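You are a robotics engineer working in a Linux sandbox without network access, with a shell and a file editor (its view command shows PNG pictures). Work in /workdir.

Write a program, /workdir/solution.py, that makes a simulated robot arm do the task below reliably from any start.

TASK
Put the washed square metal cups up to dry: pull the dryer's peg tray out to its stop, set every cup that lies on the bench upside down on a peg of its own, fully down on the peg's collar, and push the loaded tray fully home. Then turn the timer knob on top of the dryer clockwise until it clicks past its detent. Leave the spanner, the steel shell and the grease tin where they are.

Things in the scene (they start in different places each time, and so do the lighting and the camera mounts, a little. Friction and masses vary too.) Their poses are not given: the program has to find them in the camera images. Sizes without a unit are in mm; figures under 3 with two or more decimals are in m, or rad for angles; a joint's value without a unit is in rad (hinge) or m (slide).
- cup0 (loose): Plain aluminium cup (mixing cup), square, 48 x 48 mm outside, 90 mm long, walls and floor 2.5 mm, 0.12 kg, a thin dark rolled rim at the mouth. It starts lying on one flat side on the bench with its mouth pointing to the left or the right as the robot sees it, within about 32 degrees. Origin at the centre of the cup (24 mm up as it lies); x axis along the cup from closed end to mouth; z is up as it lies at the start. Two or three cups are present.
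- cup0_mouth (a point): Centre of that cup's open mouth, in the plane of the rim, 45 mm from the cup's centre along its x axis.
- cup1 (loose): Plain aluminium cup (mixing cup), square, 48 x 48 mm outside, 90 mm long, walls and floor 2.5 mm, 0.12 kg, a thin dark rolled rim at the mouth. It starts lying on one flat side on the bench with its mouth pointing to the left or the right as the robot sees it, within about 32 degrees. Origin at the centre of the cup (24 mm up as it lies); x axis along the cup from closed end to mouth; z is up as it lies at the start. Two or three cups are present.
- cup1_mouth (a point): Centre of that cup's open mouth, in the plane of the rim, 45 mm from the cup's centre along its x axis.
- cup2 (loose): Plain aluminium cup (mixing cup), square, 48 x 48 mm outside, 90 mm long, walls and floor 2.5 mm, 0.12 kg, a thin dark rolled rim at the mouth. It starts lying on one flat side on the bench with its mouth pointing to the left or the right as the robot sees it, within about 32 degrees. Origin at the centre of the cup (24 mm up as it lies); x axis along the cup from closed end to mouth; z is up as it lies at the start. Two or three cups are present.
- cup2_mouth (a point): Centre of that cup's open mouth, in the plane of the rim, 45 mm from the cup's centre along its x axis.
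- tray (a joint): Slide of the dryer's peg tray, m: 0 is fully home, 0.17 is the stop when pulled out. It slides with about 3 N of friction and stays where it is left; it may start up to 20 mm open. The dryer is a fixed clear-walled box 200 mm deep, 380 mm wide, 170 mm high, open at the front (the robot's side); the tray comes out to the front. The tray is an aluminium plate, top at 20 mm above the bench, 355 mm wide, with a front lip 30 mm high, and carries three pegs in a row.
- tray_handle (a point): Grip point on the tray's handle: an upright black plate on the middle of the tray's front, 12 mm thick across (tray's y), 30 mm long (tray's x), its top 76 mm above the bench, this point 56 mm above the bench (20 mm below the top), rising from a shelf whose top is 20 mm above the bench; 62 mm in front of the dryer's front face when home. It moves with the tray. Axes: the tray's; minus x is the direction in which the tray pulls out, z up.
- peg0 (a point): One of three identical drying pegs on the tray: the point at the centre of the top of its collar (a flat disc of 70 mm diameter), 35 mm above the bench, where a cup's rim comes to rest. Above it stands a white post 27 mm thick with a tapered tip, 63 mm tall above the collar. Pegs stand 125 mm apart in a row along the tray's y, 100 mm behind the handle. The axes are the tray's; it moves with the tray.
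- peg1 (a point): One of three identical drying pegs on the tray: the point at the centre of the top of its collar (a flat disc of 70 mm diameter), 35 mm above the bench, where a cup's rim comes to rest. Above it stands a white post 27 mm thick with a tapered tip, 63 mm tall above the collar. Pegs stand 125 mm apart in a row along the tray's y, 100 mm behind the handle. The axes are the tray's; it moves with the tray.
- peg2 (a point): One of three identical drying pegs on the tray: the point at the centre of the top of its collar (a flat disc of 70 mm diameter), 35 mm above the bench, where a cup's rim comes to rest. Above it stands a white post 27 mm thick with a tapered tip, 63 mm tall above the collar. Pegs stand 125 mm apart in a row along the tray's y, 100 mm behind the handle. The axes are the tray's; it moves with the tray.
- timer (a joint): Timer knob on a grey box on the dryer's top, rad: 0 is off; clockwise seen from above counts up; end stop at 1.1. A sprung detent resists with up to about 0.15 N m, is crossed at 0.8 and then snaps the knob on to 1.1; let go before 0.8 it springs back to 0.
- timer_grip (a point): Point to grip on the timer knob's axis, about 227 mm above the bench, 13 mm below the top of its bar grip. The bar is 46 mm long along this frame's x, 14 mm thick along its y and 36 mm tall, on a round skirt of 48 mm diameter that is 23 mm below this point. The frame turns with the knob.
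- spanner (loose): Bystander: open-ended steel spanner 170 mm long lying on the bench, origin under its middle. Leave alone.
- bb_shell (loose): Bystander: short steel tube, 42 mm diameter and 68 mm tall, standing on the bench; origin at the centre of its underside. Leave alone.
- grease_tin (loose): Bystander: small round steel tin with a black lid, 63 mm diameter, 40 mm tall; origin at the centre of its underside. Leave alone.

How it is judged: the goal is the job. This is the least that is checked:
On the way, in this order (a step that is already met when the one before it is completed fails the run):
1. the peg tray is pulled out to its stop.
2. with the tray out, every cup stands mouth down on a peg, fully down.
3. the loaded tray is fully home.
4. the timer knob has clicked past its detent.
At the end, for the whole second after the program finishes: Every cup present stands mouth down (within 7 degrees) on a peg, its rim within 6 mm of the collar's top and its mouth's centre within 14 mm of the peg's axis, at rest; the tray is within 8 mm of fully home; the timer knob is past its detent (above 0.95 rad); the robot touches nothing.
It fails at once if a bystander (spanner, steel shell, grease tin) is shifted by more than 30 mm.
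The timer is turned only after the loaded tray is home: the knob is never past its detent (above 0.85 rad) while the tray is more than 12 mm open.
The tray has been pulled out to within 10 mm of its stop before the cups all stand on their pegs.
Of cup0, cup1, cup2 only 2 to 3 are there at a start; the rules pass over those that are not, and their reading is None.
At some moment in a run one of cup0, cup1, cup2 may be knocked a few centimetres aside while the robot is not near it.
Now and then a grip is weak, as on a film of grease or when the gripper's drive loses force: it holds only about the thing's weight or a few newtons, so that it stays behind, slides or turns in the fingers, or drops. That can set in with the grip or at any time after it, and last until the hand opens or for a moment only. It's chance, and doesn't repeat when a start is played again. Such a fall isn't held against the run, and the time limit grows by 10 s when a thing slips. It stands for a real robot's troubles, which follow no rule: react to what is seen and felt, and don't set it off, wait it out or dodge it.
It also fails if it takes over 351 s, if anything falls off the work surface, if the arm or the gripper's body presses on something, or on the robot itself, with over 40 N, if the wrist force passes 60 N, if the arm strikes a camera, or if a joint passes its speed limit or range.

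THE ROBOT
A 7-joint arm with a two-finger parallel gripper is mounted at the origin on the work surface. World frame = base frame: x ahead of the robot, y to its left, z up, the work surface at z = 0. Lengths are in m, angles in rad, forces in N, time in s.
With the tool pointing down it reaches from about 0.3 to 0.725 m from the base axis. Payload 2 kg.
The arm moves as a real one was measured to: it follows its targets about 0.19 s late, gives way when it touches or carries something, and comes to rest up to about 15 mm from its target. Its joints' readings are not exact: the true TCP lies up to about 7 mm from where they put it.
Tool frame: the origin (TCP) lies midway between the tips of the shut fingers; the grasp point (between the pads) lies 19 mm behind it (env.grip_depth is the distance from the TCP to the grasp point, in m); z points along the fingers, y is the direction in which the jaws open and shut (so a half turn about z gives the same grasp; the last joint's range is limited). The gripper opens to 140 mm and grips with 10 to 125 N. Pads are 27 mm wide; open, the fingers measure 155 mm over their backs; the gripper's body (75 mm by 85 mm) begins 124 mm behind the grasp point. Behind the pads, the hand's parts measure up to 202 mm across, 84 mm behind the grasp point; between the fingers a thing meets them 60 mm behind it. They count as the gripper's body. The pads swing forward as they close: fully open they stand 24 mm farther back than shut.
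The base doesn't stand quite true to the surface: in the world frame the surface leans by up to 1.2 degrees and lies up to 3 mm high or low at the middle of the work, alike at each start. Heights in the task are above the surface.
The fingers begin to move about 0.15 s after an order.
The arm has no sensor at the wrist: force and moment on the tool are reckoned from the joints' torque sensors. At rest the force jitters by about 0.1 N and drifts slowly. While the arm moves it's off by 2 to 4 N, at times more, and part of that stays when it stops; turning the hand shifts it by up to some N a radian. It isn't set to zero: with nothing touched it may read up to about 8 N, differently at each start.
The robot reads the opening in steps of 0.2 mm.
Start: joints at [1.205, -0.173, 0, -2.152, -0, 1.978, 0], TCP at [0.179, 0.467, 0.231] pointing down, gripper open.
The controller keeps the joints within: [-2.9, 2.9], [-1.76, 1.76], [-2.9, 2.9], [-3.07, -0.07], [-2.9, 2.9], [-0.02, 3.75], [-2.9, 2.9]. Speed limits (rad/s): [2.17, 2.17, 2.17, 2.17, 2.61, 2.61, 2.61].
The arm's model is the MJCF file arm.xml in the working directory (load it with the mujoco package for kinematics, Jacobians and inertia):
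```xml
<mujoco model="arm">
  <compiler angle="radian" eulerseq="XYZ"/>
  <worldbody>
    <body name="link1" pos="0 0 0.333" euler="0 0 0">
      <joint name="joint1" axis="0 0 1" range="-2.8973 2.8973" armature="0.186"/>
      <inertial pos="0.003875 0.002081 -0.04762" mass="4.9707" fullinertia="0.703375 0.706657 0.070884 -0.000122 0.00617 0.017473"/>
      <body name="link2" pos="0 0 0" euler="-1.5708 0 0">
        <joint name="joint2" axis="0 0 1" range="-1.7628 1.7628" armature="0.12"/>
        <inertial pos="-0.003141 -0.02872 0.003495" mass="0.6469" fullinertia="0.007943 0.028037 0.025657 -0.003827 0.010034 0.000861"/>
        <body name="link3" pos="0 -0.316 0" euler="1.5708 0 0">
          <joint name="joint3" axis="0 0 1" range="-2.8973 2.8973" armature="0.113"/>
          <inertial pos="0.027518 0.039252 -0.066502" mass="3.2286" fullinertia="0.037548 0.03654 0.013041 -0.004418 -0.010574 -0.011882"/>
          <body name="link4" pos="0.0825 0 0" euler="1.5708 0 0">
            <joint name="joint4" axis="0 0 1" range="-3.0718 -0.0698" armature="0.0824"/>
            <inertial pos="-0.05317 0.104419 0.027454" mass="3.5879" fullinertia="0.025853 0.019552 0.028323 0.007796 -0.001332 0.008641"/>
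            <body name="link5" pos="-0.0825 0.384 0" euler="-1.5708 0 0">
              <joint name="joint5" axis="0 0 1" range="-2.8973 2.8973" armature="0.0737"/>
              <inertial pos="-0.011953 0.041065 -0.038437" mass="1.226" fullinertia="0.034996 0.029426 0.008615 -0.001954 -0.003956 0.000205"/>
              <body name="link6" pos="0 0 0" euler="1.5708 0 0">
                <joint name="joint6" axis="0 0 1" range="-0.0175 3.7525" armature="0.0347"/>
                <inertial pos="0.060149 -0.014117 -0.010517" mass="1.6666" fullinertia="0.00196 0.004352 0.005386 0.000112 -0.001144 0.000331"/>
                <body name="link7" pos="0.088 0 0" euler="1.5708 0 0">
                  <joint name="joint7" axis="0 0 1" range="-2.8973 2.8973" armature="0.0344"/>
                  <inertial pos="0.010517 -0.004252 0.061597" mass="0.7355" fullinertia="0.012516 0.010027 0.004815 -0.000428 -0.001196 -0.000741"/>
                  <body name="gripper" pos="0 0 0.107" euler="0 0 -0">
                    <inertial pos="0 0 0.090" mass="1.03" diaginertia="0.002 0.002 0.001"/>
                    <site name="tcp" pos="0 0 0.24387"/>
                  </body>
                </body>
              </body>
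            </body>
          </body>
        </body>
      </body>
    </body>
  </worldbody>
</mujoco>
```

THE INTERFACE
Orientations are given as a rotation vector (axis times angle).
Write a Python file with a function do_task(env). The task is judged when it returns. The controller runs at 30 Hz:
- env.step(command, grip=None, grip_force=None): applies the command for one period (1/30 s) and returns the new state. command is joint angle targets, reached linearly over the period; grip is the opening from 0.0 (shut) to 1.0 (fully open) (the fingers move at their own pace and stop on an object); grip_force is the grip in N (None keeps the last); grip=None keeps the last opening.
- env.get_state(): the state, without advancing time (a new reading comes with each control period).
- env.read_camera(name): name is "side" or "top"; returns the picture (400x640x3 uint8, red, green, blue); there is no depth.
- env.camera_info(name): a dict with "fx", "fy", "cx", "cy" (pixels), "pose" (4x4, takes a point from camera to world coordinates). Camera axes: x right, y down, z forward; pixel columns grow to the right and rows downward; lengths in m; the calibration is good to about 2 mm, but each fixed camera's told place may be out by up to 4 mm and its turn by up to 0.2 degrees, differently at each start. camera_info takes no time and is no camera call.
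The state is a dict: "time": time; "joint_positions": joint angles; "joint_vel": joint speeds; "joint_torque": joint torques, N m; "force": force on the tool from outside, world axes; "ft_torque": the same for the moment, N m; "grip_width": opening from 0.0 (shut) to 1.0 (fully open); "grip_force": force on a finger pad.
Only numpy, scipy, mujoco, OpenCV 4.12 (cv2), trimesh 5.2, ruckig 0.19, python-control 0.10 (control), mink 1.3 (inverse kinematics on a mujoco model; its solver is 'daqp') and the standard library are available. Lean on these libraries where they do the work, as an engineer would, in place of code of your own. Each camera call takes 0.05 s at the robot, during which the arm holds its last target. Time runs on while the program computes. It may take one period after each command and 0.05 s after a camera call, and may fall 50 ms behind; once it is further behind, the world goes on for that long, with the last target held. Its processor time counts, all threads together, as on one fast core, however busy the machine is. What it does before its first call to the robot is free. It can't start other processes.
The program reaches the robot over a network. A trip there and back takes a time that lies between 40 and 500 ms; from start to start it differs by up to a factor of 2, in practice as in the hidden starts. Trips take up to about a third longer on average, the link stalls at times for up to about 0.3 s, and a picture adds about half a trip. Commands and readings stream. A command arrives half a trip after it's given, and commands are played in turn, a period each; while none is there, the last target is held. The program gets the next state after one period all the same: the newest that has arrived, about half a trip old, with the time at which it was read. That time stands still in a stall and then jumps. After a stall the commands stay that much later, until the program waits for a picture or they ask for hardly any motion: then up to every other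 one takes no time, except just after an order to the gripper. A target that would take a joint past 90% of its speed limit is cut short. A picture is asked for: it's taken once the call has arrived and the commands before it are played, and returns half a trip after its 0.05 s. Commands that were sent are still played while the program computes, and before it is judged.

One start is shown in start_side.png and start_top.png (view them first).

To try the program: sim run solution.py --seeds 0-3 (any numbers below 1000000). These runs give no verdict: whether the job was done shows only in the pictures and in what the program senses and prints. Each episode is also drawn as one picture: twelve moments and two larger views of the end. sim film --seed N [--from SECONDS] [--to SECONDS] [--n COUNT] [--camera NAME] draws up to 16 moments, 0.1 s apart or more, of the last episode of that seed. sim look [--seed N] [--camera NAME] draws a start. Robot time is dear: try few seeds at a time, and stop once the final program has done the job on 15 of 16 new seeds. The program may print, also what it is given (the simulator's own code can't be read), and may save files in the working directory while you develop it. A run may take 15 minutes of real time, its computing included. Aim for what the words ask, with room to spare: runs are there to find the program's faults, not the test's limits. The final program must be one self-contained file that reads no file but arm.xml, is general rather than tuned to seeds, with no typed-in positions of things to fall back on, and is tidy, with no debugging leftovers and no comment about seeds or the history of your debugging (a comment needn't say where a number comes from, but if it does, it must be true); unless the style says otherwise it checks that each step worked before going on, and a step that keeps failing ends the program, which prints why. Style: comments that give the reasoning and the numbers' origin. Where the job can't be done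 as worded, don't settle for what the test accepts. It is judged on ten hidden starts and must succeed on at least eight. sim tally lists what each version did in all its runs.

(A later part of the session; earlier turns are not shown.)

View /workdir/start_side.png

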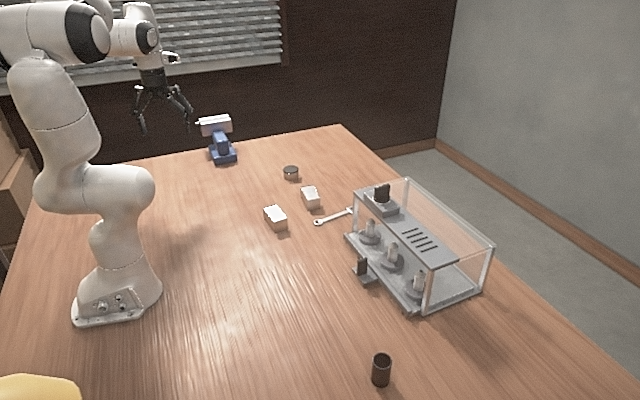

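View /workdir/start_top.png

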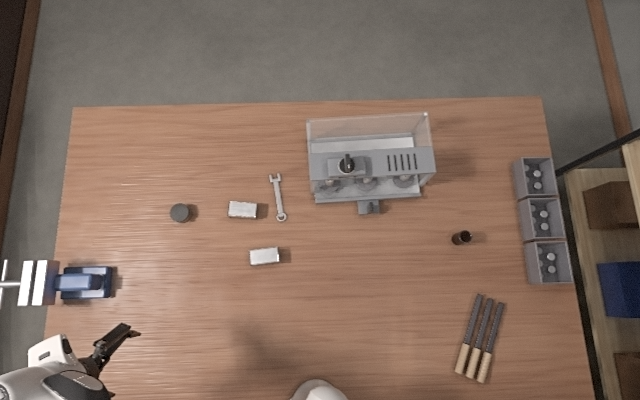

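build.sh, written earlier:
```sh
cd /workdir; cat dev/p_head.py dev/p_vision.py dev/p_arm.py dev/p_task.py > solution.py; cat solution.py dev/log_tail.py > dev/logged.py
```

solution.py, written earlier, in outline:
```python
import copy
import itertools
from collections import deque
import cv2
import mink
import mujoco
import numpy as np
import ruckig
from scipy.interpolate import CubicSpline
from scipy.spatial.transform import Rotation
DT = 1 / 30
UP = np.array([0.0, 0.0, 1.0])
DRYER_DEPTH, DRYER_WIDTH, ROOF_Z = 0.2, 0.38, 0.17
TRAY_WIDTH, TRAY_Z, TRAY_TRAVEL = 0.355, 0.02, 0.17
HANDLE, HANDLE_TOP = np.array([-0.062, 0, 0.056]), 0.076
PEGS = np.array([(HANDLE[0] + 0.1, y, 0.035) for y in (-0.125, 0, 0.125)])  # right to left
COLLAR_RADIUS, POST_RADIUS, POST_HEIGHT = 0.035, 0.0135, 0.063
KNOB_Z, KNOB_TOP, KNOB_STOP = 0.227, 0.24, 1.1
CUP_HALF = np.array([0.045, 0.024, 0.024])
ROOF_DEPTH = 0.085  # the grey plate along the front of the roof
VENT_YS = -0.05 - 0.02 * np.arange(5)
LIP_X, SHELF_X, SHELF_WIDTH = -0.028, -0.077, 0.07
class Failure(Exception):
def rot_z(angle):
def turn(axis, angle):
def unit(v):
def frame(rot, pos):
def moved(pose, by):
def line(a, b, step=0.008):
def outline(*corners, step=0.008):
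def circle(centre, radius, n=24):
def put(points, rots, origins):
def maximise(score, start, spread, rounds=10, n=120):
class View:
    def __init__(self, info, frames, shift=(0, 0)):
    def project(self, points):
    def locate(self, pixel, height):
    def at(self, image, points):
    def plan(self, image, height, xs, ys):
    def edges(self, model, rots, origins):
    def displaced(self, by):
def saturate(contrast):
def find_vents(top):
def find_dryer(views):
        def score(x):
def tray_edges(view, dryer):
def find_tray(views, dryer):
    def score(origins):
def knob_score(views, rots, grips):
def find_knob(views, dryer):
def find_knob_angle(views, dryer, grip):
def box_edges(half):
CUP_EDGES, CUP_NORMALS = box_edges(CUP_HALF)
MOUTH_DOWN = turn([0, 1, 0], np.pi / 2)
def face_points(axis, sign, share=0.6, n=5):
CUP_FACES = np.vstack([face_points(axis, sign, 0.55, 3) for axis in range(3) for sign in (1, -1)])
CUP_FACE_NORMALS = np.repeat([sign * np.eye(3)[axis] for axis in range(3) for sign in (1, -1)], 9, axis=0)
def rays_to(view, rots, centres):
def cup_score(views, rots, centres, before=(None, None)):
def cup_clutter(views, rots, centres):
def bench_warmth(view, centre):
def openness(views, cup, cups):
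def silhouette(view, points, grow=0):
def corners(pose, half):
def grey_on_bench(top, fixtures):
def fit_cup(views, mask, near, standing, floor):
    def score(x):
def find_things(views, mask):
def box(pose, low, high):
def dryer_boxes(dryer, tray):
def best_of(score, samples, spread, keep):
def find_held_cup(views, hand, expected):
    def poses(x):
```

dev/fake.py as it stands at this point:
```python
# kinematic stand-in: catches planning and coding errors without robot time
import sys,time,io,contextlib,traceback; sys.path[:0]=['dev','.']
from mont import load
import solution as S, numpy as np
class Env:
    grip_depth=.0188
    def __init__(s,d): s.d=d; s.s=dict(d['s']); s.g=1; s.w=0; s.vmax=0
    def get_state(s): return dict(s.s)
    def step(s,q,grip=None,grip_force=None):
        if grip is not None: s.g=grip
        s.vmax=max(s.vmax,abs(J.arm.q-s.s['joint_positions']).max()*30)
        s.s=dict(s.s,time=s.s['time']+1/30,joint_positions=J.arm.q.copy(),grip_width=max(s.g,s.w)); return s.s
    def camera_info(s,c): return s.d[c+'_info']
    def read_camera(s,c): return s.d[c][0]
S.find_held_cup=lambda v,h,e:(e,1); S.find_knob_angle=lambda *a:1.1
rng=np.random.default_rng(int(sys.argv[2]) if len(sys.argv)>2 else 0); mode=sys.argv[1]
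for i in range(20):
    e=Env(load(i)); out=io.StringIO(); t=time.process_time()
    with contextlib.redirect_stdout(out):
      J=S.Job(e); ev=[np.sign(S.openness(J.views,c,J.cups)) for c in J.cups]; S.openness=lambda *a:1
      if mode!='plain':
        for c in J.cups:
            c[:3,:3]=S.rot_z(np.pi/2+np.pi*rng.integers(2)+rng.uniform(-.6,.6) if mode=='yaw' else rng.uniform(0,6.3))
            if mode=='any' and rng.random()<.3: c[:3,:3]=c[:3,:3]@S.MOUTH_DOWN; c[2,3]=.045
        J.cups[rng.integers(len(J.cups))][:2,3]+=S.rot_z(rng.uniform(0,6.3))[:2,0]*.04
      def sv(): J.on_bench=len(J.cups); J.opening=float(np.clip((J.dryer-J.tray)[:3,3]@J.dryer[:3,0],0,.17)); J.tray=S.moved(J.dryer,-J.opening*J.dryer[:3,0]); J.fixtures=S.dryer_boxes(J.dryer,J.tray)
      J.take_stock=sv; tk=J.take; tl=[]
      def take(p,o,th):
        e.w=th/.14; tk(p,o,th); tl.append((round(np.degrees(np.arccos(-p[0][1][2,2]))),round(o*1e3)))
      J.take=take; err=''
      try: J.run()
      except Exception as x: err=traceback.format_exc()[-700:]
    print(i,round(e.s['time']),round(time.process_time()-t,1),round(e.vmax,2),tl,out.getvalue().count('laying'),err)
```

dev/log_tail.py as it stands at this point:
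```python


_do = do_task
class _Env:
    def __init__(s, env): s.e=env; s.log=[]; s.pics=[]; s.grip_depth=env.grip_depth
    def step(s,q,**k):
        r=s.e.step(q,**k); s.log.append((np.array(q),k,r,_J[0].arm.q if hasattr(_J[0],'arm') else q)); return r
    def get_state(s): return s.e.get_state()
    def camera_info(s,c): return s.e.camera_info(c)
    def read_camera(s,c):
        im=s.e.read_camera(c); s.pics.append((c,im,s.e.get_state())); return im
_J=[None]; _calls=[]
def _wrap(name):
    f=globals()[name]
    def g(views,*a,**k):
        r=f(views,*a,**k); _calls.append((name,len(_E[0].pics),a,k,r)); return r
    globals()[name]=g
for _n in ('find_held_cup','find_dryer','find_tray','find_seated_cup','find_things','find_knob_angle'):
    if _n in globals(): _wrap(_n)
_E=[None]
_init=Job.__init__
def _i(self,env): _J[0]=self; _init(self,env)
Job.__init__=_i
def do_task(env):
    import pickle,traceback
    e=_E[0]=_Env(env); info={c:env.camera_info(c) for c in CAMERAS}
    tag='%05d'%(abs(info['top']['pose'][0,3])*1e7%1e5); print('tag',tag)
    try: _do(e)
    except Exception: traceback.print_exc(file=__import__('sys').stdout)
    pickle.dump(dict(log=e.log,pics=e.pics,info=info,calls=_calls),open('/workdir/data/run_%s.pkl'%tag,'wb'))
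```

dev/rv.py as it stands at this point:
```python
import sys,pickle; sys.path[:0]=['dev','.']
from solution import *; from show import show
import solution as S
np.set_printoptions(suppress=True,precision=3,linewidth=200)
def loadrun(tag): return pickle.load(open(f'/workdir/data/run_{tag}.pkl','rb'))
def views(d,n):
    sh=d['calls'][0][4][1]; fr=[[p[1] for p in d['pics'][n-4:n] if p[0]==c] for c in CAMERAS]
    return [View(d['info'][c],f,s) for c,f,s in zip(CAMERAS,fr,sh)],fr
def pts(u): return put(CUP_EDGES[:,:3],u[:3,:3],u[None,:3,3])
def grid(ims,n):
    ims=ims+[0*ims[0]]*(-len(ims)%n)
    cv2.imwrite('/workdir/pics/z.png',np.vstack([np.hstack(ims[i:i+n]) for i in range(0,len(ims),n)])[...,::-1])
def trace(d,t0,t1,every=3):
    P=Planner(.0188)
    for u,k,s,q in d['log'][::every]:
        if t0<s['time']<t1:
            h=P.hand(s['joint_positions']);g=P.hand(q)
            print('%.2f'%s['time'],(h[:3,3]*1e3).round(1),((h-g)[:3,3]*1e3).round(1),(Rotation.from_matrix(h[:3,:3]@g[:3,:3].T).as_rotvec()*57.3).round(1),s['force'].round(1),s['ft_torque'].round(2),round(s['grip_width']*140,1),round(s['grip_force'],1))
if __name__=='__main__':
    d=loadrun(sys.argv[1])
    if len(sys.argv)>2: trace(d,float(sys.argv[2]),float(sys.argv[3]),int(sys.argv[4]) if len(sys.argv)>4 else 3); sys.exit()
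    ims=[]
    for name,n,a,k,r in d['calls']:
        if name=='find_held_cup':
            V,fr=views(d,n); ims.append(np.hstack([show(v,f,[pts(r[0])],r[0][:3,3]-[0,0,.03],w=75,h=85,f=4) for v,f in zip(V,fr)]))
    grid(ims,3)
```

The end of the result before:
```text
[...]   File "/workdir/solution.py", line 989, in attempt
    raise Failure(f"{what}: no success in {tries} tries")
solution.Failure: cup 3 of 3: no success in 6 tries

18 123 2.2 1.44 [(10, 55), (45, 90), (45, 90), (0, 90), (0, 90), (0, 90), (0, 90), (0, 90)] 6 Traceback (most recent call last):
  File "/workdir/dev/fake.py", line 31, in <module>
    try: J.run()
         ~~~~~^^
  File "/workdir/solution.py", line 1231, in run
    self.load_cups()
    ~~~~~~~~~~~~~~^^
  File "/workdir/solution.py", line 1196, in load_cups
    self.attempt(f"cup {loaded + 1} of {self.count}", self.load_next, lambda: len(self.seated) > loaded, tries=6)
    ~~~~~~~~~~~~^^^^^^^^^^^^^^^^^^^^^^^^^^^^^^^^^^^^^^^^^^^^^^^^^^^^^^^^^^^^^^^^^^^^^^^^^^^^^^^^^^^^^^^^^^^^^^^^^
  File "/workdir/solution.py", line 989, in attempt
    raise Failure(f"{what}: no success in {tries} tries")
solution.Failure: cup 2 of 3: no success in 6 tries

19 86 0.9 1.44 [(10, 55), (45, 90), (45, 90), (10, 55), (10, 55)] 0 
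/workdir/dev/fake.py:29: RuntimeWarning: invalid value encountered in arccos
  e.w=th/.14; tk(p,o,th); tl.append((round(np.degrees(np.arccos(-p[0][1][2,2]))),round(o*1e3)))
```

```bash
cd /workdir; wc -l dev/p_*.py; grep -E "^(def|class) " solution.py | sort | uniq -d; sed -i 's/def sv(): J.on_bench/def sv(): [c.__setitem__((2,3),max(c[2,3],.024)) for c in J.cups]; J.on_bench/; s/np.arccos(-p\[0\]\[1\]\[2,2\])/np.arccos(min(1,-p[0][1][2,2]))/; s/format_exc()\[-700:\]/format_exc()[-300:]/' dev/fake.py;  OMP_NUM_THREADS=1 python dev/fake.py any 1; sim run dev/logged.py --seeds 0-2
```

```text
  310 dev/p_arm.py
   36 dev/p_head.py
  423 dev/p_task.py
  473 dev/p_vision.py
 1242 total
0 104 1.5 1.47 [(10, 55), (45, 90), (45, 90), (35, 90), (10, 55), (10, 55)] 0 
1 104 1.3 1.45 [(10, 55), (45, 90), (45, 90), (45, 90), (10, 55), (10, 55)] 1 
2 103 1.3 1.45 [(10, 55), (45, 90), (45, 90), (45, 90), (10, 55), (10, 55)] 1 
3 85 1.2 1.44 [(10, 55), (45, 90), (45, 90), (10, 55), (10, 55)] 0 
4 123 1.7 1.45 [(10, 55), (45, 90), (45, 90), (45, 90), (45, 90), (10, 55), (10, 55)] 1 
5 103 1.4 1.44 [(10, 55), (45, 90), (25, 90), (35, 90), (10, 55), (10, 55)] 0 
6 105 1.5 1.5 [(10, 55), (45, 90), (35, 90), (45, 90), (10, 55), (10, 55)] 0 
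7 139 1.9 1.46 [(10, 55), (45, 90), (45, 90), (45, 90), (45, 90), (45, 90), (10, 55), (10, 55)] 2 
8 123 1.5 1.44 [(10, 55), (45, 90), (45, 90), (45, 90), (45, 90), (10, 55), (10, 55)] 1 
9 121 1.6 1.45 [(10, 55), (45, 90), (45, 90), (45, 90), (45, 90), (10, 55), (10, 55)] 1 
10 121 1.4 1.46 [(10, 55), (45, 90), (35, 90), (45, 90), (45, 90), (10, 55), (10, 55)] 1 
11 104 1.1 1.44 [(10, 55), (45, 90), (45, 90), (45, 90), (10, 55), (10, 55)] 0 
12 120 1.2 1.45 [(10, 55), (45, 90), (45, 90), (45, 90), (45, 90), (10, 55), (10, 55)] 2 
13 138 1.4 1.44 [(10, 55), (35, 90), (45, 90), (45, 90), (45, 90), (45, 90), (10, 55), (10, 55)] 2 
14 121 1.2 1.46 [(10, 55), (45, 90), (45, 90), (0, 90), (45, 90), (10, 55), (10, 55)] 1 
15 122 1.3 1.46 [(10, 55), (45, 90), (45, 90), (45, 90), (45, 90), (10, 55), (10, 55)] 1 
16 120 1.3 1.47 [(10, 55), (45, 90), (35, 90), (45, 90), (45, 90), (10, 55), (10, 55)] 1 
17 121 1.2 1.45 [(10, 55), (45, 90), (45, 90), (0, 90), (45, 90), (10, 55), (10, 55)] 1 
18 136 1.4 1.44 [(10, 55), (45, 90), (45, 90), (45, 90), (0, 90), (45, 90), (10, 55), (10, 55)] 2 
19 86 0.9 1.44 [(10, 55), (45, 90), (45, 90), (10, 55), (10, 55)] 0 
seed 0: ran (108.96 s, 2.43 s of it while the program computed)
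  peaks (forces smoothed over 0.04 s; joint_speed as a share of its limit): {'wrist_N': 24.19, 'joint_speed': 0.56}
  printed:
    tag 08418
      0.0 s  2 cups found
    tray end True [ 26.21203225  -6.01116597 -14.54911593] -0.0005564857779406427
     18.9 s  pulling the tray out: done
    load [0.47  0.361 0.026] 0.32
    held [-0.004 -0.001 -0.    -0.028] 0.42 [-0.004 -0.001 -0.    -0.028] 0.42
    miss [0.0055 0.006  0.0983] 1.7
    held [-0.002 -0.001 -0.001 -0.001] 0.43 [-0.002 -0.001 -0.001 -0.   ] 0.43
    miss [0.0028 0.0014 0.0794] 0.4
    left -0.0010391640461937246 [-1.69573942 -7.83622435 11.21025797] 0.046786
    seated [np.float64(0.32), np.float64(0.05), np.float64(0.01)]
     45.6 s  cup 1 of 2: done
    load [0.595 0.274 0.024] -0.41
    held [-0.015  0.001 -0.002  0.064] 0.35 [-0.019 -0.001 -0.003  0.115] 0.37
    miss [0.0021 0.0095 0.0905] 3.6
    held [ 0.001 -0.    -0.001  0.007] 0.32 [-0.001 -0.001 -0.001  0.074] 0.32
    miss [ 0.0016 -0.0007  0.0808] 0.3
    left 0.006807937358859345 [ 0.6704789  -9.60882448  5.76527164] 0.047099999999999996
    seated [np.float64(0.3), np.float64(0.27), np.float64(0.06)]
     71.8 s  cup 2 of 2: done
    tray end True [-6.45070397 -4.36050218 -0.32743883] 0.00029964167111894494
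     91.3 s  pushing the tray home: done
    106.5 s  turning the timer: done
    -0.00035956139141843125 1.0799999999999994
seed 1: stopped at 134.14 s: the program stopped with an error, or used up its computing time (134.14 s, 3.6 s of it while the program computed)
  peaks (forces smoothed over 0.04 s; joint_speed as a share of its limit): {'wrist_N': 20.3, 'joint_speed': 0.56}
  printed:
    Traceback (most recent call last):
      File "/workdir/dev/logged.py", line 1272, in do_task
        pickle.dump(dict(log=e.log,pics=e.pics,info=info,calls=_calls),open('/workdir/data/run_%s.pkl'%tag,'wb'))
        ~~~~~~~~~~~^^^^^^^^^^^^^^^^^^^^^^^^^^^^^^^^^^^^^^^^^^^^^^^^^^^^^^^^^^^^^^^^^^^^^^^^^^^^^^^^^^^^^^^^^^^^^^
    OSError: [Errno 27] File too large
    tag 57260
      0.0 s  3 cups found
    tray end True [ 9.69364016 -2.76511825 -8.41363406] -0.002387979098611402
     18.7 s  pulling the tray out: done
    load [0.441 0.173 0.023] 0.64
    held [-0.01  -0.001 -0.004 -0.   ] 0.38 [-0.01  -0.001 -0.004  0.   ] 0.38
    miss [0.0005 0.0108 0.0949] 0.3
    held [-0.    -0.001  0.     0.002] 0.39 [ 0.    -0.001  0.     0.003] 0.39
    miss [ 0.0018 -0.0006  0.0789] 0.1
    left -0.0013921990217081182 [-9.90828349  7.95657843  4.7185998 ] 0.046943
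    seated [np.float64(0.29), np.float64(0.03), np.float64(0.03)]
     42.8 s  cup 1 of 3: done
    load [0.42  0.36  0.027] -0.81
    held [-0.014  0.003 -0.001 -0.12 ] 0.26 [-0.021  0.001  0.002  0.112] 0.3
    miss [-0.0016  0.0085  0.083 ] 6.4
    held [-0.001 -0.001 -0.003 -0.138] 0.25 [ 0.007 -0.    -0.004 -0.213] 0.25
    miss [0.0003 0.0074 0.0827] 8.0
    held [-0.    -0.     0.002  0.101] 0.3 [-0.    -0.     0.002  0.101] 0.3
    miss [ 0.0002 -0.0048  0.078 ] 5.8
    held [-0.     0.    -0.001 -0.106] 0.26 [-0.007 -0.005 -0.023  1.599] 0.26
    miss [0.0005 0.0049 0.0822] 6.1
    held [-0.    -0.001  0.001  0.023] 0.32 [-0.    -0.001  0.001  0.023] 0.32
    miss [-0.     -0.0008  0.0784] 1.4
    left 0.0013771983448972597 [-10.25386834   6.2438761    1.58585266] 0.046943
    seated [np.float64(0.29), np.float64(0.21), np.float64(0.04)]
     76.3 s  cup 2 of 3: done
    load [0.581 0.298 0.026] 0.83
    held [-0.014  0.004 -0.003 -0.01 ] 0.4 [-0.015  0.004 -0.003 -0.015] 0.4
    miss [-0.0064  0.0126  0.0927] 0.7
    held [ 0.001 -0.001  0.    -0.005] 0.37 [ 0.001 -0.001  0.001 -0.005] 0.37
    miss [ 0.0024 -0.001   0.0798] 0.5
    left 0.006146111542528546 [-9.71401928  6.14328446  3.08807079] 0.046943
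    seated [np.float64(0.29), np.float64(0.22), np.float64(0.31)]
    100.5 s  cup 3 of 3: done
    tray end True [-17.78273712  -6.96866365   0.29008046] 0.0016767952595698452
    118.7 s  pushing the tray home: done
    132.9 s  turning the timer: done
    -0.0018662804217399786 1.2399999999999993
seed 2: ran (104.83 s, 2.49 s of it while the program computed)
  peaks (forces smoothed over 0.04 s; joint_speed as a share of its limit): {'wrist_N': 25.14, 'joint_speed': 0.56}
  printed:
    tag 53903
      0.0 s  2 cups found
    tray end True [ 13.29631779  -3.08050025 -13.27429909] 0.0006130333969715749
     19.0 s  pulling the tray out: done
    load [0.461 0.14  0.026] 0.63
    held [-0.008 -0.004 -0.003 -0.037] 0.44 [-0.008 -0.004 -0.003 -0.039] 0.44
    miss [0.0071 0.0081 0.097 ] 2.1
    held [ 0.001  0.    -0.001 -0.016] 0.43 [ 0.002  0.    -0.001 -0.009] 0.43
    miss [ 0.0023 -0.      0.0811] 1.0
    left -0.001098113000672224 [-6.95115668  2.91641741  2.66242488] 0.046786
    seated [np.float64(0.3), np.float64(0.03), np.float64(0.02)]
     45.1 s  cup 1 of 2: done
    load [0.456 0.342 0.029] 0.82
    held [-0.013 -0.003 -0.001 -0.008] 0.44 [-0.013 -0.003 -0.001 -0.008] 0.44
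    miss [0.0051 0.0083 0.0909] 0.5
    held [-0.001 -0.    -0.002 -0.031] 0.4 [-0.001 -0.    -0.002 -0.031] 0.4
    miss [0.0009 0.0018 0.0793] 1.8
    left -0.0008470638185805041 [-4.73433271  2.07750804  1.99587687] 0.046943
    seated [np.float64(0.33), np.float64(0.26), np.float64(0.06)]
     70.0 s  cup 2 of 2: done
    tray end True [-16.54746147  -4.09072937  -0.86377018] 0.0005141953513305257
     87.7 s  pushing the tray home: done
    102.3 s  turning the timer: done
    0.0009542018406690153 1.0399999999999994
seed 0 drawn, picture: /workdir/pics/film_25_0.png
seed 1 drawn, picture: /workdir/pics/film_25_1.png
seed 2 drawn, picture: /workdir/pics/film_25_2.png
3 run
```

```bash
cd /workdir; ls -la data/run*; python - <<'E'
s=open('dev/log_tail.py').read()
s=s.replace("    pickle.dump(dict(log=e.log,pics=e.pics,info=info,calls=_calls),open('/workdir/data/run_%s.pkl'%tag,'wb'))","""    pickle.dump(dict(log=e.log,info=info,calls=_calls,n=len(e.pics)),open('/workdir/data/run_%s.pkl'%tag,'wb'))
    for i in range(0,len(e.pics),20): pickle.dump(e.pics[i:i+20],open('/workdir/data/pic_%s_%d.pkl'%(tag,i),'wb'))""")
s=s.replace("len(_E[0].pics),a,k,r)","len(_E[0].pics),[x if isinstance(x,np.ndarray) and x.size<99 else None for x in a],k,r)").replace("'find_knob_angle')","'find_knob_angle','find_stray_cup')")
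open('dev/log_tail.py','w').write(s)
s=open('dev/rv.py').read()
s=s.replace("def loadrun(tag): return pickle.load(open(f'/workdir/data/run_{tag}.pkl','rb'))","""def loadrun(tag):
    d=pickle.load(open(f'/workdir/data/run_{tag}.pkl','rb'))
    if 'pics' not in d: d['pics']=sum((pickle.load(open(f'/workdir/data/pic_{tag}_{i}.pkl','rb')) for i in range(0,d['n'],20)),[])
    return d""")
open('dev/rv.py','w').write(s)
E
sh dev/build.sh; sed -i 's/^from solution import \*;/from solution import *; import types; /' dev/rv.py; sim run dev/logged.py --seeds 1 | grep -vE "^ +(seated|left)"; python dev/rv.py 57260; python dev/rv.py 57260 7 15.5 5
```

View /workdir/pics/z.png

```text
-rw-r--r-- 1 agent agent 51282955 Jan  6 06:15 data/run_08418.pkl
-rw-r--r-- 1 agent agent 51210968 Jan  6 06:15 data/run_53903.pkl
-rw-r--r-- 1 agent agent 67108864 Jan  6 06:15 data/run_57260.pkl
-rw-r--r-- 1 agent agent 53004183 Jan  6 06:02 data/run_86482.pkl
seed 1: ran (175.46 s, 5.95 s of it while the program computed)
  peaks (forces smoothed over 0.04 s; joint_speed as a share of its limit): {'wrist_N': 18.21, 'joint_speed': 0.58}
  printed:
    tag 57260
      0.0 s  3 cups found
    tray end True [10.29691045 -3.52003707 -8.64178309] -0.002958609883401993
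     18.7 s  pulling the tray out: done
    load [0.441 0.173 0.023] 0.64
    held [-0.011 -0.001 -0.004 -0.003] 0.37 [-0.011 -0.001 -0.004 -0.003] 0.37
    miss [0.0015 0.0117 0.0943] 0.5
    held [-0.001 -0.     0.001 -0.006] 0.38 [-0.001 -0.     0.001 -0.008] 0.38
    miss [ 0.0029 -0.0009  0.0787] 0.5
     44.0 s  cup 1 of 3: done
    load [0.42  0.36  0.026] -0.82
    held [-0.015  0.004 -0.001 -0.119] 0.26 [-0.022  0.002  0.002  0.094] 0.31
    miss [-0.0017  0.0109  0.0822] 5.3
    held [-0.001 -0.001  0.    -0.065] 0.25 [-0.001 -0.001  0.    -0.065] 0.25
    miss [0.0014 0.0019 0.0795] 3.8
    held [ 0.001  0.001 -0.     0.101] 0.27 [0.003 0.001 0.    0.101] 0.27
    miss [-0.0012 -0.0039  0.0812] 5.8
    held [ 0.    -0.     0.001 -0.096] 0.25 [-0.002 -0.001 -0.002 -0.163] 0.25
    miss [0.0024 0.0031 0.081 ] 5.4
    held [ 0.002 -0.    -0.001  0.1  ] 0.27 [ 0.002 -0.    -0.001  0.1  ] 0.27
    miss [-0.0007 -0.0044  0.082 ] 5.8
     78.1 s  cup 2 of 3: the cup could not be put on, and is back on the bench
    load [ 0.366 -0.306  0.018] 0.41
    held [-0.01   0.003 -0.001  0.101] 0.32 [-0.016  0.001 -0.    -0.017] 0.32
    miss [-0.0037  0.0031  0.0971] 5.6
    held [-0.003 -0.004 -0.002 -0.106] 0.28 [ 0.002 -0.003 -0.004 -0.183] 0.28
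    miss [0.0035 0.007  0.0797] 6.3
    held [-0.001  0.002 -0.001 -0.031] 0.33 [ 0.001  0.002 -0.002 -0.049] 0.33
    miss [-0.0022  0.003   0.0793] 1.8
    held [-0.    -0.001  0.001  0.037] 0.34 [-0.    -0.001  0.001  0.033] 0.34
    miss [ 0.0011 -0.0017  0.0795] 2.0
    111.5 s  cup 2 of 3: done
    load [0.581 0.298 0.026] 0.83
    held [-0.014  0.004 -0.002 -0.002] 0.41 [-0.015  0.004 -0.002 -0.006] 0.41
    miss [-0.0062  0.0119  0.0926] 0.3
    held [ 0.002 -0.001 -0.001  0.035] 0.37 [ 0.003 -0.001 -0.002  0.03 ] 0.37
    miss [ 0.0032 -0.0028  0.0814] 1.9
    held [-0.    -0.    -0.001  0.004] 0.4 [-0.    -0.    -0.001  0.005] 0.4
    miss [ 0.0009 -0.0005  0.0797] 0.2
    139.0 s  cup 3 of 3: done
    tray end True [-15.3481489   -7.8682848    0.29976993] 0.0011305482633303073
    157.1 s  pushing the tray home: done
    172.9 s  turning the timer: done
    -0.0020248299792913573 1.2599999999999993
seed 1 drawn, picture: /workdir/pics/film_26_1.png
1 run
7.12 [ 594.9 -157.8   60.8] [0.5 1.5 5.9] [0.1 0.  0. ] [-6.6 -5.   0.5] [-0.06  0.51 -0.52] 54.9 0.0
7.30 [ 594.5 -158.1   52.7] [ 0.2  1.2 -2.2] [0.1 0.1 0. ] [-6.5 -4.  -1.1] [-0.03  0.6  -0.43] 54.9 0.0
7.47 [ 594.7 -158.4   50.6] [ 0.4  0.9 -4.3] [0.1 0.1 0. ] [-7.2 -4.2 -0.3] [-0.04  0.58 -0.44] 54.9 0.0
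7.63 [ 595.2 -158.6   50.8] [ 0.8  0.7 -4.1] [ 0.1 -0.   0. ] [-6.5 -3.6 -0.2] [-0.03  0.57 -0.41] 54.9 0.0
7.79 [ 595.3 -158.6   50.9] [ 0.9  0.6 -4. ] [ 0. -0.  0.] [-6.4 -3.9 -0. ] [-0.04  0.53 -0.39] 54.9 0.0
7.97 [ 595.3 -158.6   50.9] [ 0.9  0.7 -4. ] [ 0.1 -0.   0. ] [-6.2 -4.1  0.1] [-0.04  0.53 -0.42] 54.9 0.0
8.12 [ 595.3 -158.6   50.9] [ 1.   0.7 -4. ] [ 0.1 -0.   0. ] [-6.1 -4.   0.2] [-0.02  0.53 -0.41] 54.9 0.0
8.28 [ 595.6 -158.7   51.6] [ 1.3  0.5 -3.3] [ 0.  -0.1  0. ] [-7.  -4.  -0.4] [-0.03  0.58 -0.45] 54.9 0.0
8.47 [ 596.3 -158.9   53.3] [ 2.   0.3 -1.7] [-0.  -0.2  0. ] [-7.5 -3.7 -1.8] [ 0.    0.72 -0.41] 54.9 0.0
8.63 [ 596.9 -159.1   54.5] [ 2.5  0.2 -0.4] [-0.1 -0.3  0. ] [-7.5 -3.2 -1.8] [ 0.    0.73 -0.38] 54.9 0.0
8.80 [ 597.  -159.1   54.9] [ 2.6  0.1 -0.1] [-0.1 -0.4  0. ] [-7.4 -3.4 -2.5] [ 0.01  0.77 -0.39] 54.9 0.0
8.96 [ 597.  -159.2   54.9] [ 2.7  0.1 -0. ] [-0.1 -0.4  0. ] [-7.5 -3.3 -2.4] [ 0.02  0.77 -0.4 ] 54.9 0.0
9.12 [ 597.4 -160.5   55.2] [ 3.  -1.2  0.3] [-0.2 -0.5  0. ] [  0.8 -22.2 -19.2] [-6.95  0.15 -1.92] 16.3 12.9
9.29 [ 597.1 -163.5   55.3] [ 2.7 -4.3  0.4] [-0.1 -0.6 -0.2] [-5.6 -3.1 -1.4] [-0.05  0.88 -0.29] 10.5 51.7
9.47 [ 597.1 -163.6   55.3] [ 3.2 -4.3  0.4] [-0.1 -0.6 -0.2] [-5.4 -3.4 -1.4] [-0.06  0.87 -0.3 ] 10.5 51.7
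9.62 [ 597.1 -163.5   55.3] [ 8.1 -3.7  0.4] [-0.1 -0.6 -0.2] [-5.4 -3.4 -1.3] [-0.04  0.86 -0.3 ] 10.5 51.7
9.79 [ 597.  -163.5   55.2] [19.2 -2.5  0.3] [-0.1 -0.6 -0.2] [-3.1 -3.8 -1.5] [-0.14  0.13 -0.35] 10.5 51.6
9.97 [ 595.6 -163.7   55.2] [31.1 -1.2  0.3] [-0.1 -0.7 -0.2] [-1.4 -5.6 -3.2] [-0.12  0.16 -0.5 ] 10.5 51.0
10.12 [ 588.4 -164.4   55.1] [37.1 -0.4  0.2] [-0.1 -0.7 -0.2] [-0.5 -5.  -0.6] [-0.02 -0.05 -0.47] 10.5 51.3
10.29 [ 576.3 -165.6   55. ] [38.3 -0.2  0.1] [-0.1 -0.7 -0.2] [ 0.  -4.2 -2.3] [ 0.05  0.01 -0.39] 10.5 51.3
10.47 [ 562.1 -166.9   54.8] [37.3 -0.1 -0.1] [-0.1 -0.7 -0.2] [ 0.5 -3.3 -2.2] [ 0.09 -0.06 -0.29] 10.5 51.2
10.63 [ 548.6 -168.3   54.7] [37.1 -0.  -0.2] [-0.1 -0.7 -0.2] [-1.1 -4.5 -2.3] [ 0.08 -0.06 -0.4 ] 10.5 51.0
10.79 [ 535.8 -169.5   54.6] [37.5  0.2 -0.4] [-0.1 -0.6 -0.2] [ 0.3 -4.9 -1.6] [ 0.05 -0.18 -0.41] 10.5 50.9
10.97 [ 521.7 -170.9   54.4] [36.7  0.3 -0.5] [-0.  -0.6 -0.2] [-0.3 -3.7 -2.3] [ 0.1  -0.15 -0.3 ] 10.5 50.8
11.13 [ 508.3 -172.2   54.3] [36.6  0.4 -0.6] [-0.  -0.6 -0.2] [-0.6 -5.5 -4.5] [ 0.17 -0.03 -0.46] 10.5 50.6
11.29 [ 495.5 -173.5   54.2] [37.   0.6 -0.8] [-0.  -0.6 -0.2] [-0.3 -6.3 -4.3] [ 0.21 -0.13 -0.5 ] 10.5 50.4
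11.46 [ 482.  -174.8   54. ] [36.4  0.7 -0.9] [-0.  -0.6 -0.2] [-0.4 -4.9 -2.2] [ 0.26 -0.39 -0.39] 10.5 50.2
11.62 [ 468.6 -176.1   54. ] [31.9  0.3 -1. ] [-0.  -0.5 -0.2] [-0.4 -5.7 -4.7] [ 0.33 -0.28 -0.42] 10.5 50.1
11.80 [ 454.7 -177.4   53.8] [20.5 -0.8 -1.1] [-0.1 -0.5 -0.2] [-2.  -5.9 -4.9] [ 0.34 -0.33 -0.43] 10.5 49.8
11.97 [ 444.5 -178.5   53.7] [10.3 -1.8 -1.2] [-0.1 -0.5 -0.2] [-0.4 -6.1 -4.7] [ 0.26 -0.4  -0.39] 10.5 49.5
12.13 [ 439.9 -178.9   53.7] [ 5.7 -2.3 -1.2] [-0.1 -0.4 -0.2] [-1.  -6.6 -5.1] [ 0.2  -0.39 -0.39] 10.5 49.1
12.30 [ 439.2 -179.    53.7] [ 5.  -2.3 -1.2] [-0.1 -0.4 -0.2] [-1.  -6.  -4.7] [ 0.2  -0.38 -0.37] 10.5 49.0
12.47 [ 439.2 -179.    53.7] [ 5.2 -2.3 -1.2] [-0.1 -0.5 -0.2] [-0.9 -6.2 -4.7] [ 0.2  -0.37 -0.36] 10.5 49.0
12.63 [ 439.2 -179.    53.7] [ 7.  -2.1 -1.2] [-0.1 -0.4 -0.2] [-1.1 -6.1 -4.6] [ 0.21 -0.38 -0.36] 10.5 49.0
12.80 [ 439.2 -179.1   53.7] [11.2 -1.7 -1.2] [-0.1 -0.5 -0.2] [-0.8 -6.  -4.8] [ 0.22 -0.42 -0.36] 10.5 49.1
12.97 [ 438.  -179.1   53.7] [15.  -1.2 -1.2] [-0.1 -0.5 -0.2] [-0.1 -5.6 -4.9] [ 0.26 -0.44 -0.35] 10.5 49.2
13.12 [ 434.8 -179.5   53.7] [16.8 -1.1 -1.2] [-0.1 -0.5 -0.2] [ 0.8 -6.1 -7.7] [ 0.39 -0.92 -0.41] 10.5 49.1
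13.30 [ 434.8 -179.5   53.7] [20.7 -0.7 -1.3] [-0.1 -0.7 -0.2] [ 6.  -3.9 -7.5] [ 0.96 -1.92 -0.33] 10.5 49.5
13.47 [ 434.7 -179.5   53.6] [20.7 -0.7 -1.3] [-0.2 -0.8 -0.2] [10.  -3.5 -8.5] [ 1.12 -2.56 -0.28] 10.5 48.9
13.63 [ 434.8 -179.5   53.7] [20.7 -0.6 -1.3] [-0.2 -0.9 -0.1] [10.4 -3.9 -9.2] [ 1.15 -2.6  -0.3 ] 10.5 48.6
13.79 [ 434.8 -179.5   53.6] [20.7 -0.6 -1.3] [-0.2 -0.9 -0.1] [10.6 -3.5 -9.2] [ 1.12 -2.56 -0.29] 10.5 48.7
13.97 [ 434.7 -179.5   53.6] [14.5 -0.3 -1. ] [-0.1 -0.7 -0.1] [10.3 -3.7 -9.3] [ 1.12 -2.55 -0.28] 10.5 48.7
14.13 [ 434.8 -179.5   53.7] [ 4.2 -0.  -0.3] [-0.  -0.2 -0. ] [ 9.8 -4.  -9. ] [ 0.98 -2.38 -0.31] 10.5 48.7
14.30 [ 434.9 -179.5   53.7] [ 0.2 -0.   0.1] [-0. -0.  0.] [ 4.7 -4.6 -4.8] [ 0.82 -1.05 -0.3 ] 10.5 49.4
14.45 [ 435.  -179.4   53.7] [0.3 0.1 0.1] [-0. -0.  0.] [-0.6 -4.5 -1.3] [ 0.87  0.24 -0.3 ] 10.5 50.0
14.63 [ 435.1 -179.5   53.7] [0.3 0.  0.1] [-0. -0.  0.] [-0.2 -4.7 -1.4] [ 0.88  0.23 -0.28] 10.5 50.0
14.80 [ 434.5 -179.    52.8] [-0.2  0.4 -0.8] [0.  0.1 0. ] [-4.7 -3.9 -1.3] [ 0.03  0.66 -0.42] 34.9 0.0
14.96 [ 434.6 -179.    52.8] [-0.2  0.4 -0.8] [0.  0.1 0. ] [-5.2 -3.7 -1.2] [ 0.02  0.67 -0.39] 54.9 0.0
15.13 [ 434.5 -179.1   52.8] [-0.2  0.4 -0.9] [0.  0.1 0. ] [-5.2 -4.7 -0.7] [ 0.01  0.62 -0.48] 54.9 0.0
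15.28 [ 434.5 -179.1   52.8] [-0.2  0.4 -5.6] [0.  0.1 0. ] [-5.2 -4.5 -1.7] [ 0.02  0.7  -0.45] 54.9 0.0
15.47 [ 434.4 -179.    52.7] [ -0.4   0.5 -22.8] [0.1 0.1 0. ] [-4.8 -5.2 -1.5] [ 0.01  0.68 -0.51] 54.9 0.0
```

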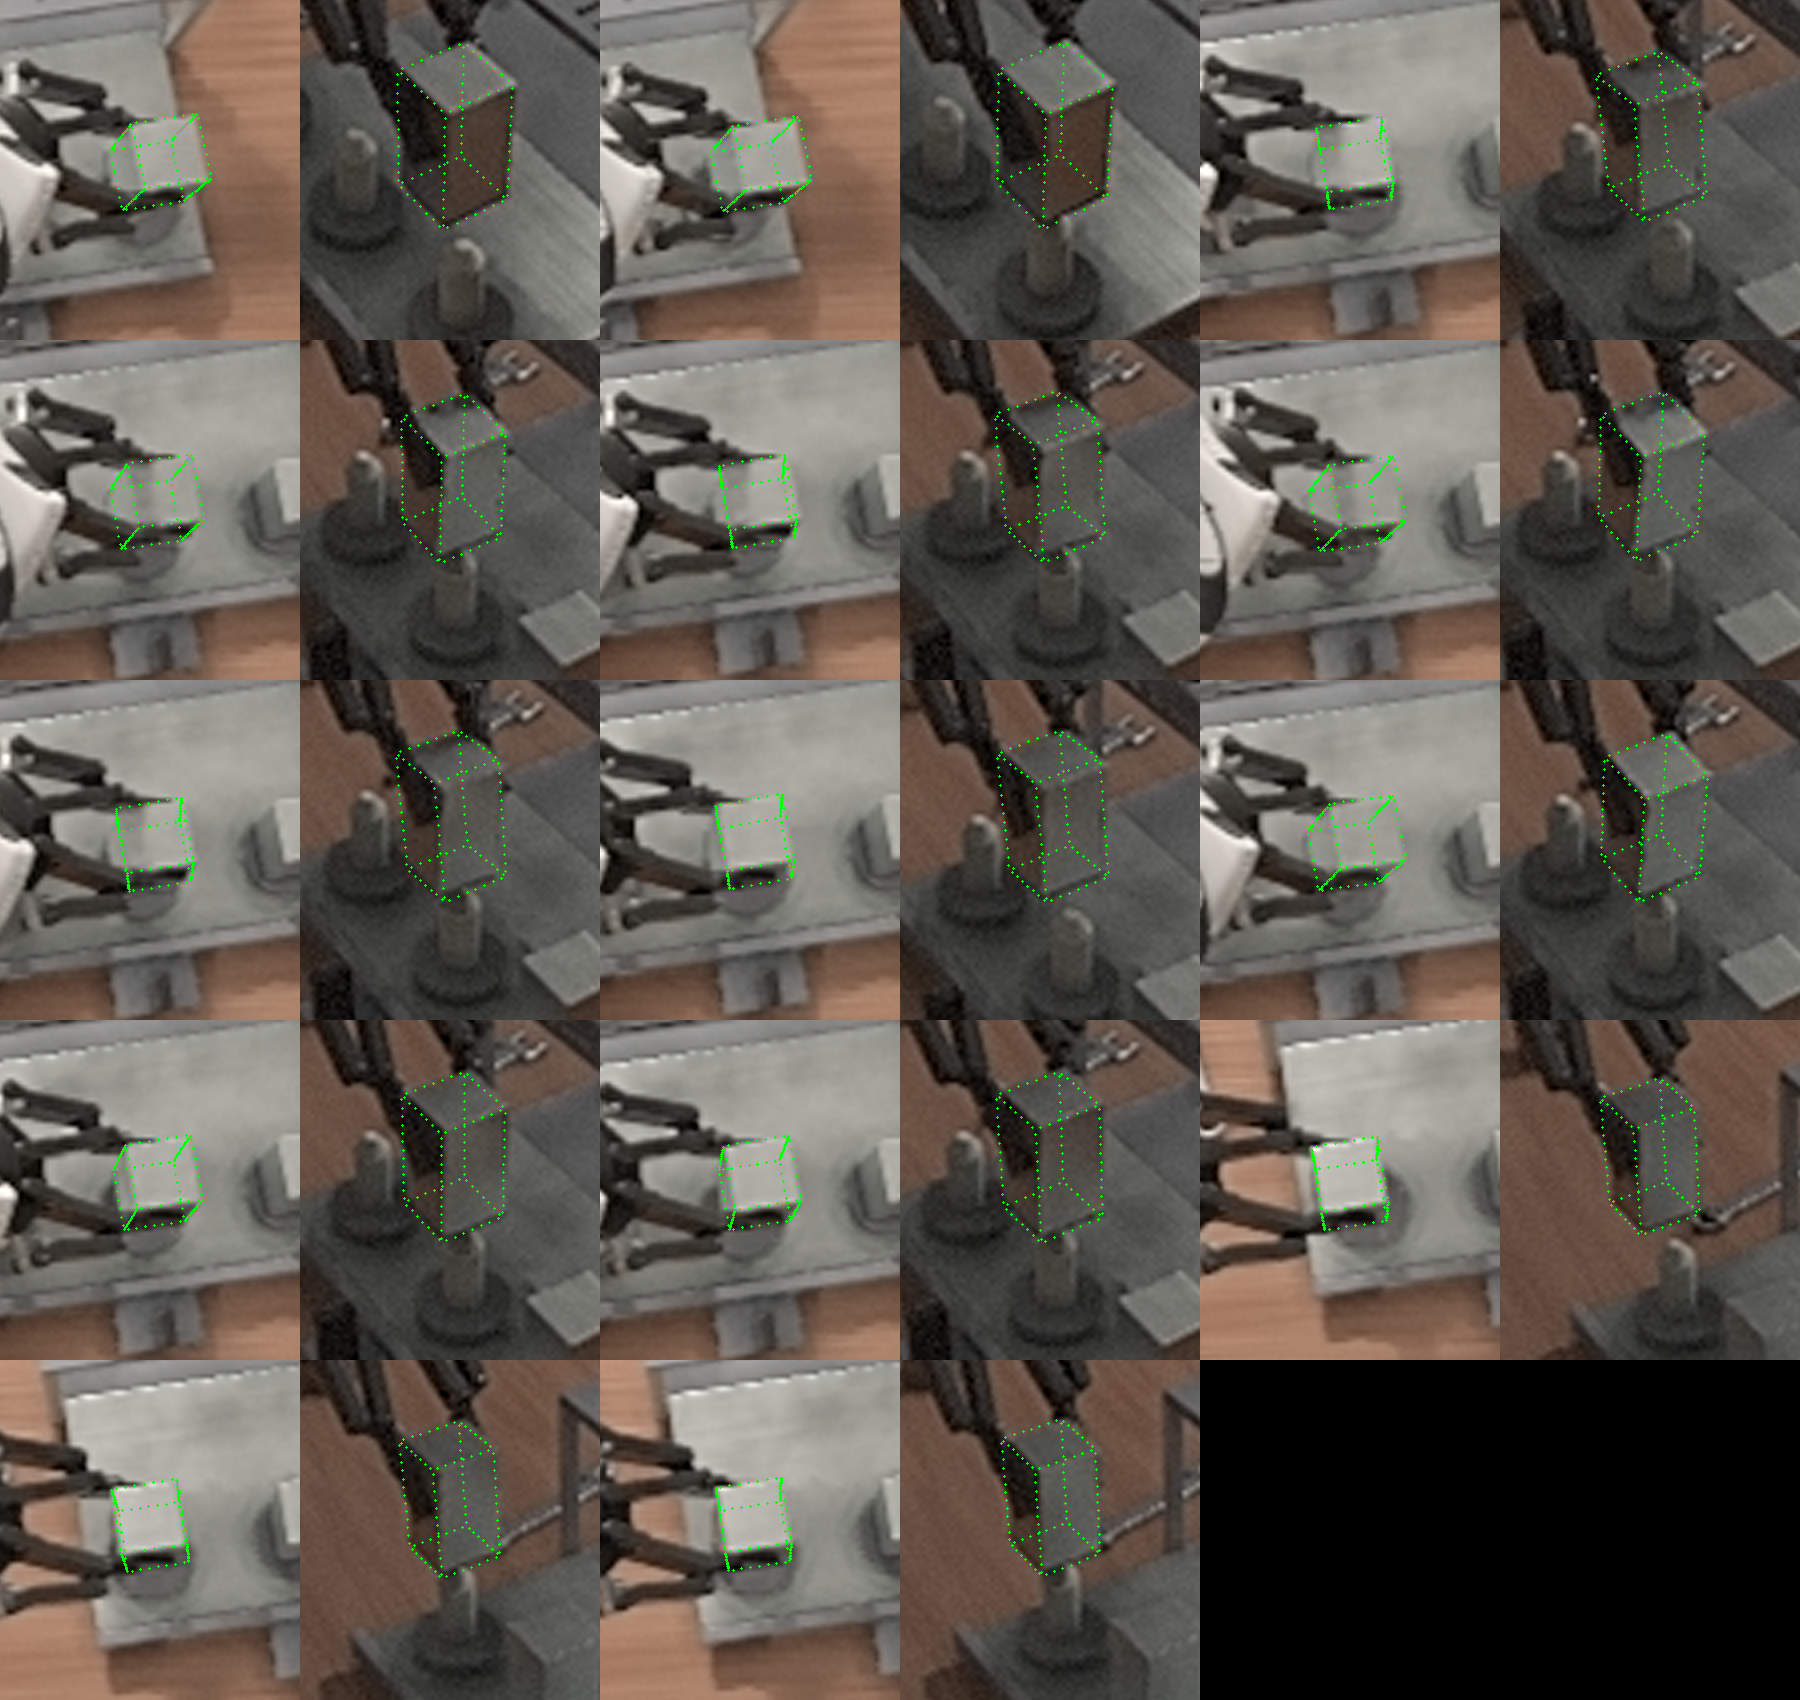

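```bash
cd /workdir; cat > dev/t5.py <<'E'
import sys,time; sys.path[:0]=['dev','.']
from rv import *
from multiprocessing import Pool
cases=[]
for tag in sys.argv[1:]:
    d=loadrun(tag); first=None
    for name,n,a,k,r in d['calls']:
        if name=='find_tray': ref=n; first=None
        if name=='find_held_cup':
            if first is None: first=np.linalg.inv(a[0])@a[1]; gid=len(cases)
            cases.append((views(d,n)[0],views(d,ref)[0],a[0],a[0]@first,gid))
def trial(v):
    sat,clut,nov=v
    S.saturate=lambda c:c/(c+sat); out=[]
    for V,B,hand,ex,g in cases:
        rot=hand[:3,:3]
        def score(x):
            R,c=turn(rot[:,1],x[:,3])@ex[:3,:3],ex[:3,3]+x[:,:3]@rot.T
            s=cup_score(V,R,c)
            if nov: s=(1-nov)*s+nov*cup_score(V,R,c,B)
            return s-clut*cup_clutter(V,R,c)
        sm=np.random.default_rng(0).uniform(-1,1,(3000,4))*[.025,.007,.015,.25]
        x,val=best_of(score,sm,[.003,.002,.003,.04],4); sm[:,3]=0
        x0,v0=best_of(score,sm[:1000],[.003,.002,.003,0],2)
        out.append((g,*x,val,*x0[:3],v0))
    o=np.array(out); sp=np.vstack([o[o[:,0]==g][:,6:9]-np.median(o[o[:,0]==g][:,6:9],0) for g in set(o[:,0])])
    return 'tilt rms %.3f max %.3f | gain max %.3f | fixed spread %s max %.1f | score min %.2f'%(np.sqrt((o[:,4]**2).mean()),abs(o[:,4]).max(),(o[:,5]-o[:,9]).max(),(sp.std(0)*1e3).round(1),abs(sp).max()*1e3,o[:,9].min())
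V=[(s,c,n) for s in(.08,.03,.015) for c in(.4,) for n in(0,.5,1)]+[(.03,0,.5),(.03,.8,.5)]
for v,r in zip(V,Pool(4).map(trial,V)): print(v,r)
E
OMP_NUM_THREADS=1 python dev/t5.py 57260 08418 53903 86482
```

```text
Traceback (most recent call last):
  File "/workdir/dev/t5.py", line 6, in <module>
    d=loadrun(tag); first=None
  File "/workdir/dev/rv.py", line 6, in loadrun
    d=pickle.load(open(f'/workdir/data/run_{tag}.pkl','rb'))
ModuleNotFoundError: No module named 'program'
```

```bash
cd /workdir; sed -i "s/^import solution as S/import solution as S; sys.modules['program']=S/" dev/rv.py; sed -i 's/    out=\[\]\n//; s/    S.saturate=lambda c:c\/(c+sat); out=\[\]/    S.saturate=lambda c:c\/(c+sat); out=[]/' dev/t5.py;  OMP_NUM_THREADS=1 python dev/t5.py 57260 08418 53903 86482
```

```text
(0.08, 0.4, 0) tilt rms 0.063 max 0.137 | gain max 0.052 | fixed spread [0.9 0.7 1. ] max 3.0 | score min 0.24
(0.08, 0.4, 0.5) tilt rms 0.057 max 0.135 | gain max 0.048 | fixed spread [0.9 0.7 1. ] max 3.3 | score min 0.21
(0.08, 0.4, 1) tilt rms 0.058 max 0.135 | gain max 0.044 | fixed spread [1.  0.6 1. ] max 3.5 | score min 0.18
(0.03, 0.4, 0) tilt rms 0.073 max 0.201 | gain max 0.057 | fixed spread [0.9 0.6 1. ] max 2.4 | score min 0.38
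(0.03, 0.4, 0.5) tilt rms 0.068 max 0.201 | gain max 0.050 | fixed spread [1.1 0.6 1.1] max 4.1 | score min 0.32
(0.03, 0.4, 1) tilt rms 0.070 max 0.202 | gain max 0.044 | fixed spread [1.3 0.7 1.3] max 4.0 | score min 0.27
(0.015, 0.4, 0) tilt rms 0.076 max 0.201 | gain max 0.054 | fixed spread [1.  0.5 1. ] max 3.4 | score min 0.47
(0.015, 0.4, 0.5) tilt rms 0.069 max 0.201 | gain max 0.045 | fixed spread [1.2 0.7 1.1] max 3.7 | score min 0.38
(0.015, 0.4, 1) tilt rms 0.083 max 0.238 | gain max 0.046 | fixed spread [1.6 0.7 1.4] max 4.9 | score min 0.32
(0.03, 0, 0.5) tilt rms 0.078 max 0.275 | gain max 0.049 | fixed spread [1.5 0.7 1.5] max 4.8 | score min 0.42
(0.03, 0.8, 0.5) tilt rms 0.058 max 0.135 | gain max 0.048 | fixed spread [1.1 0.6 1. ] max 3.9 | score min 0.22
```

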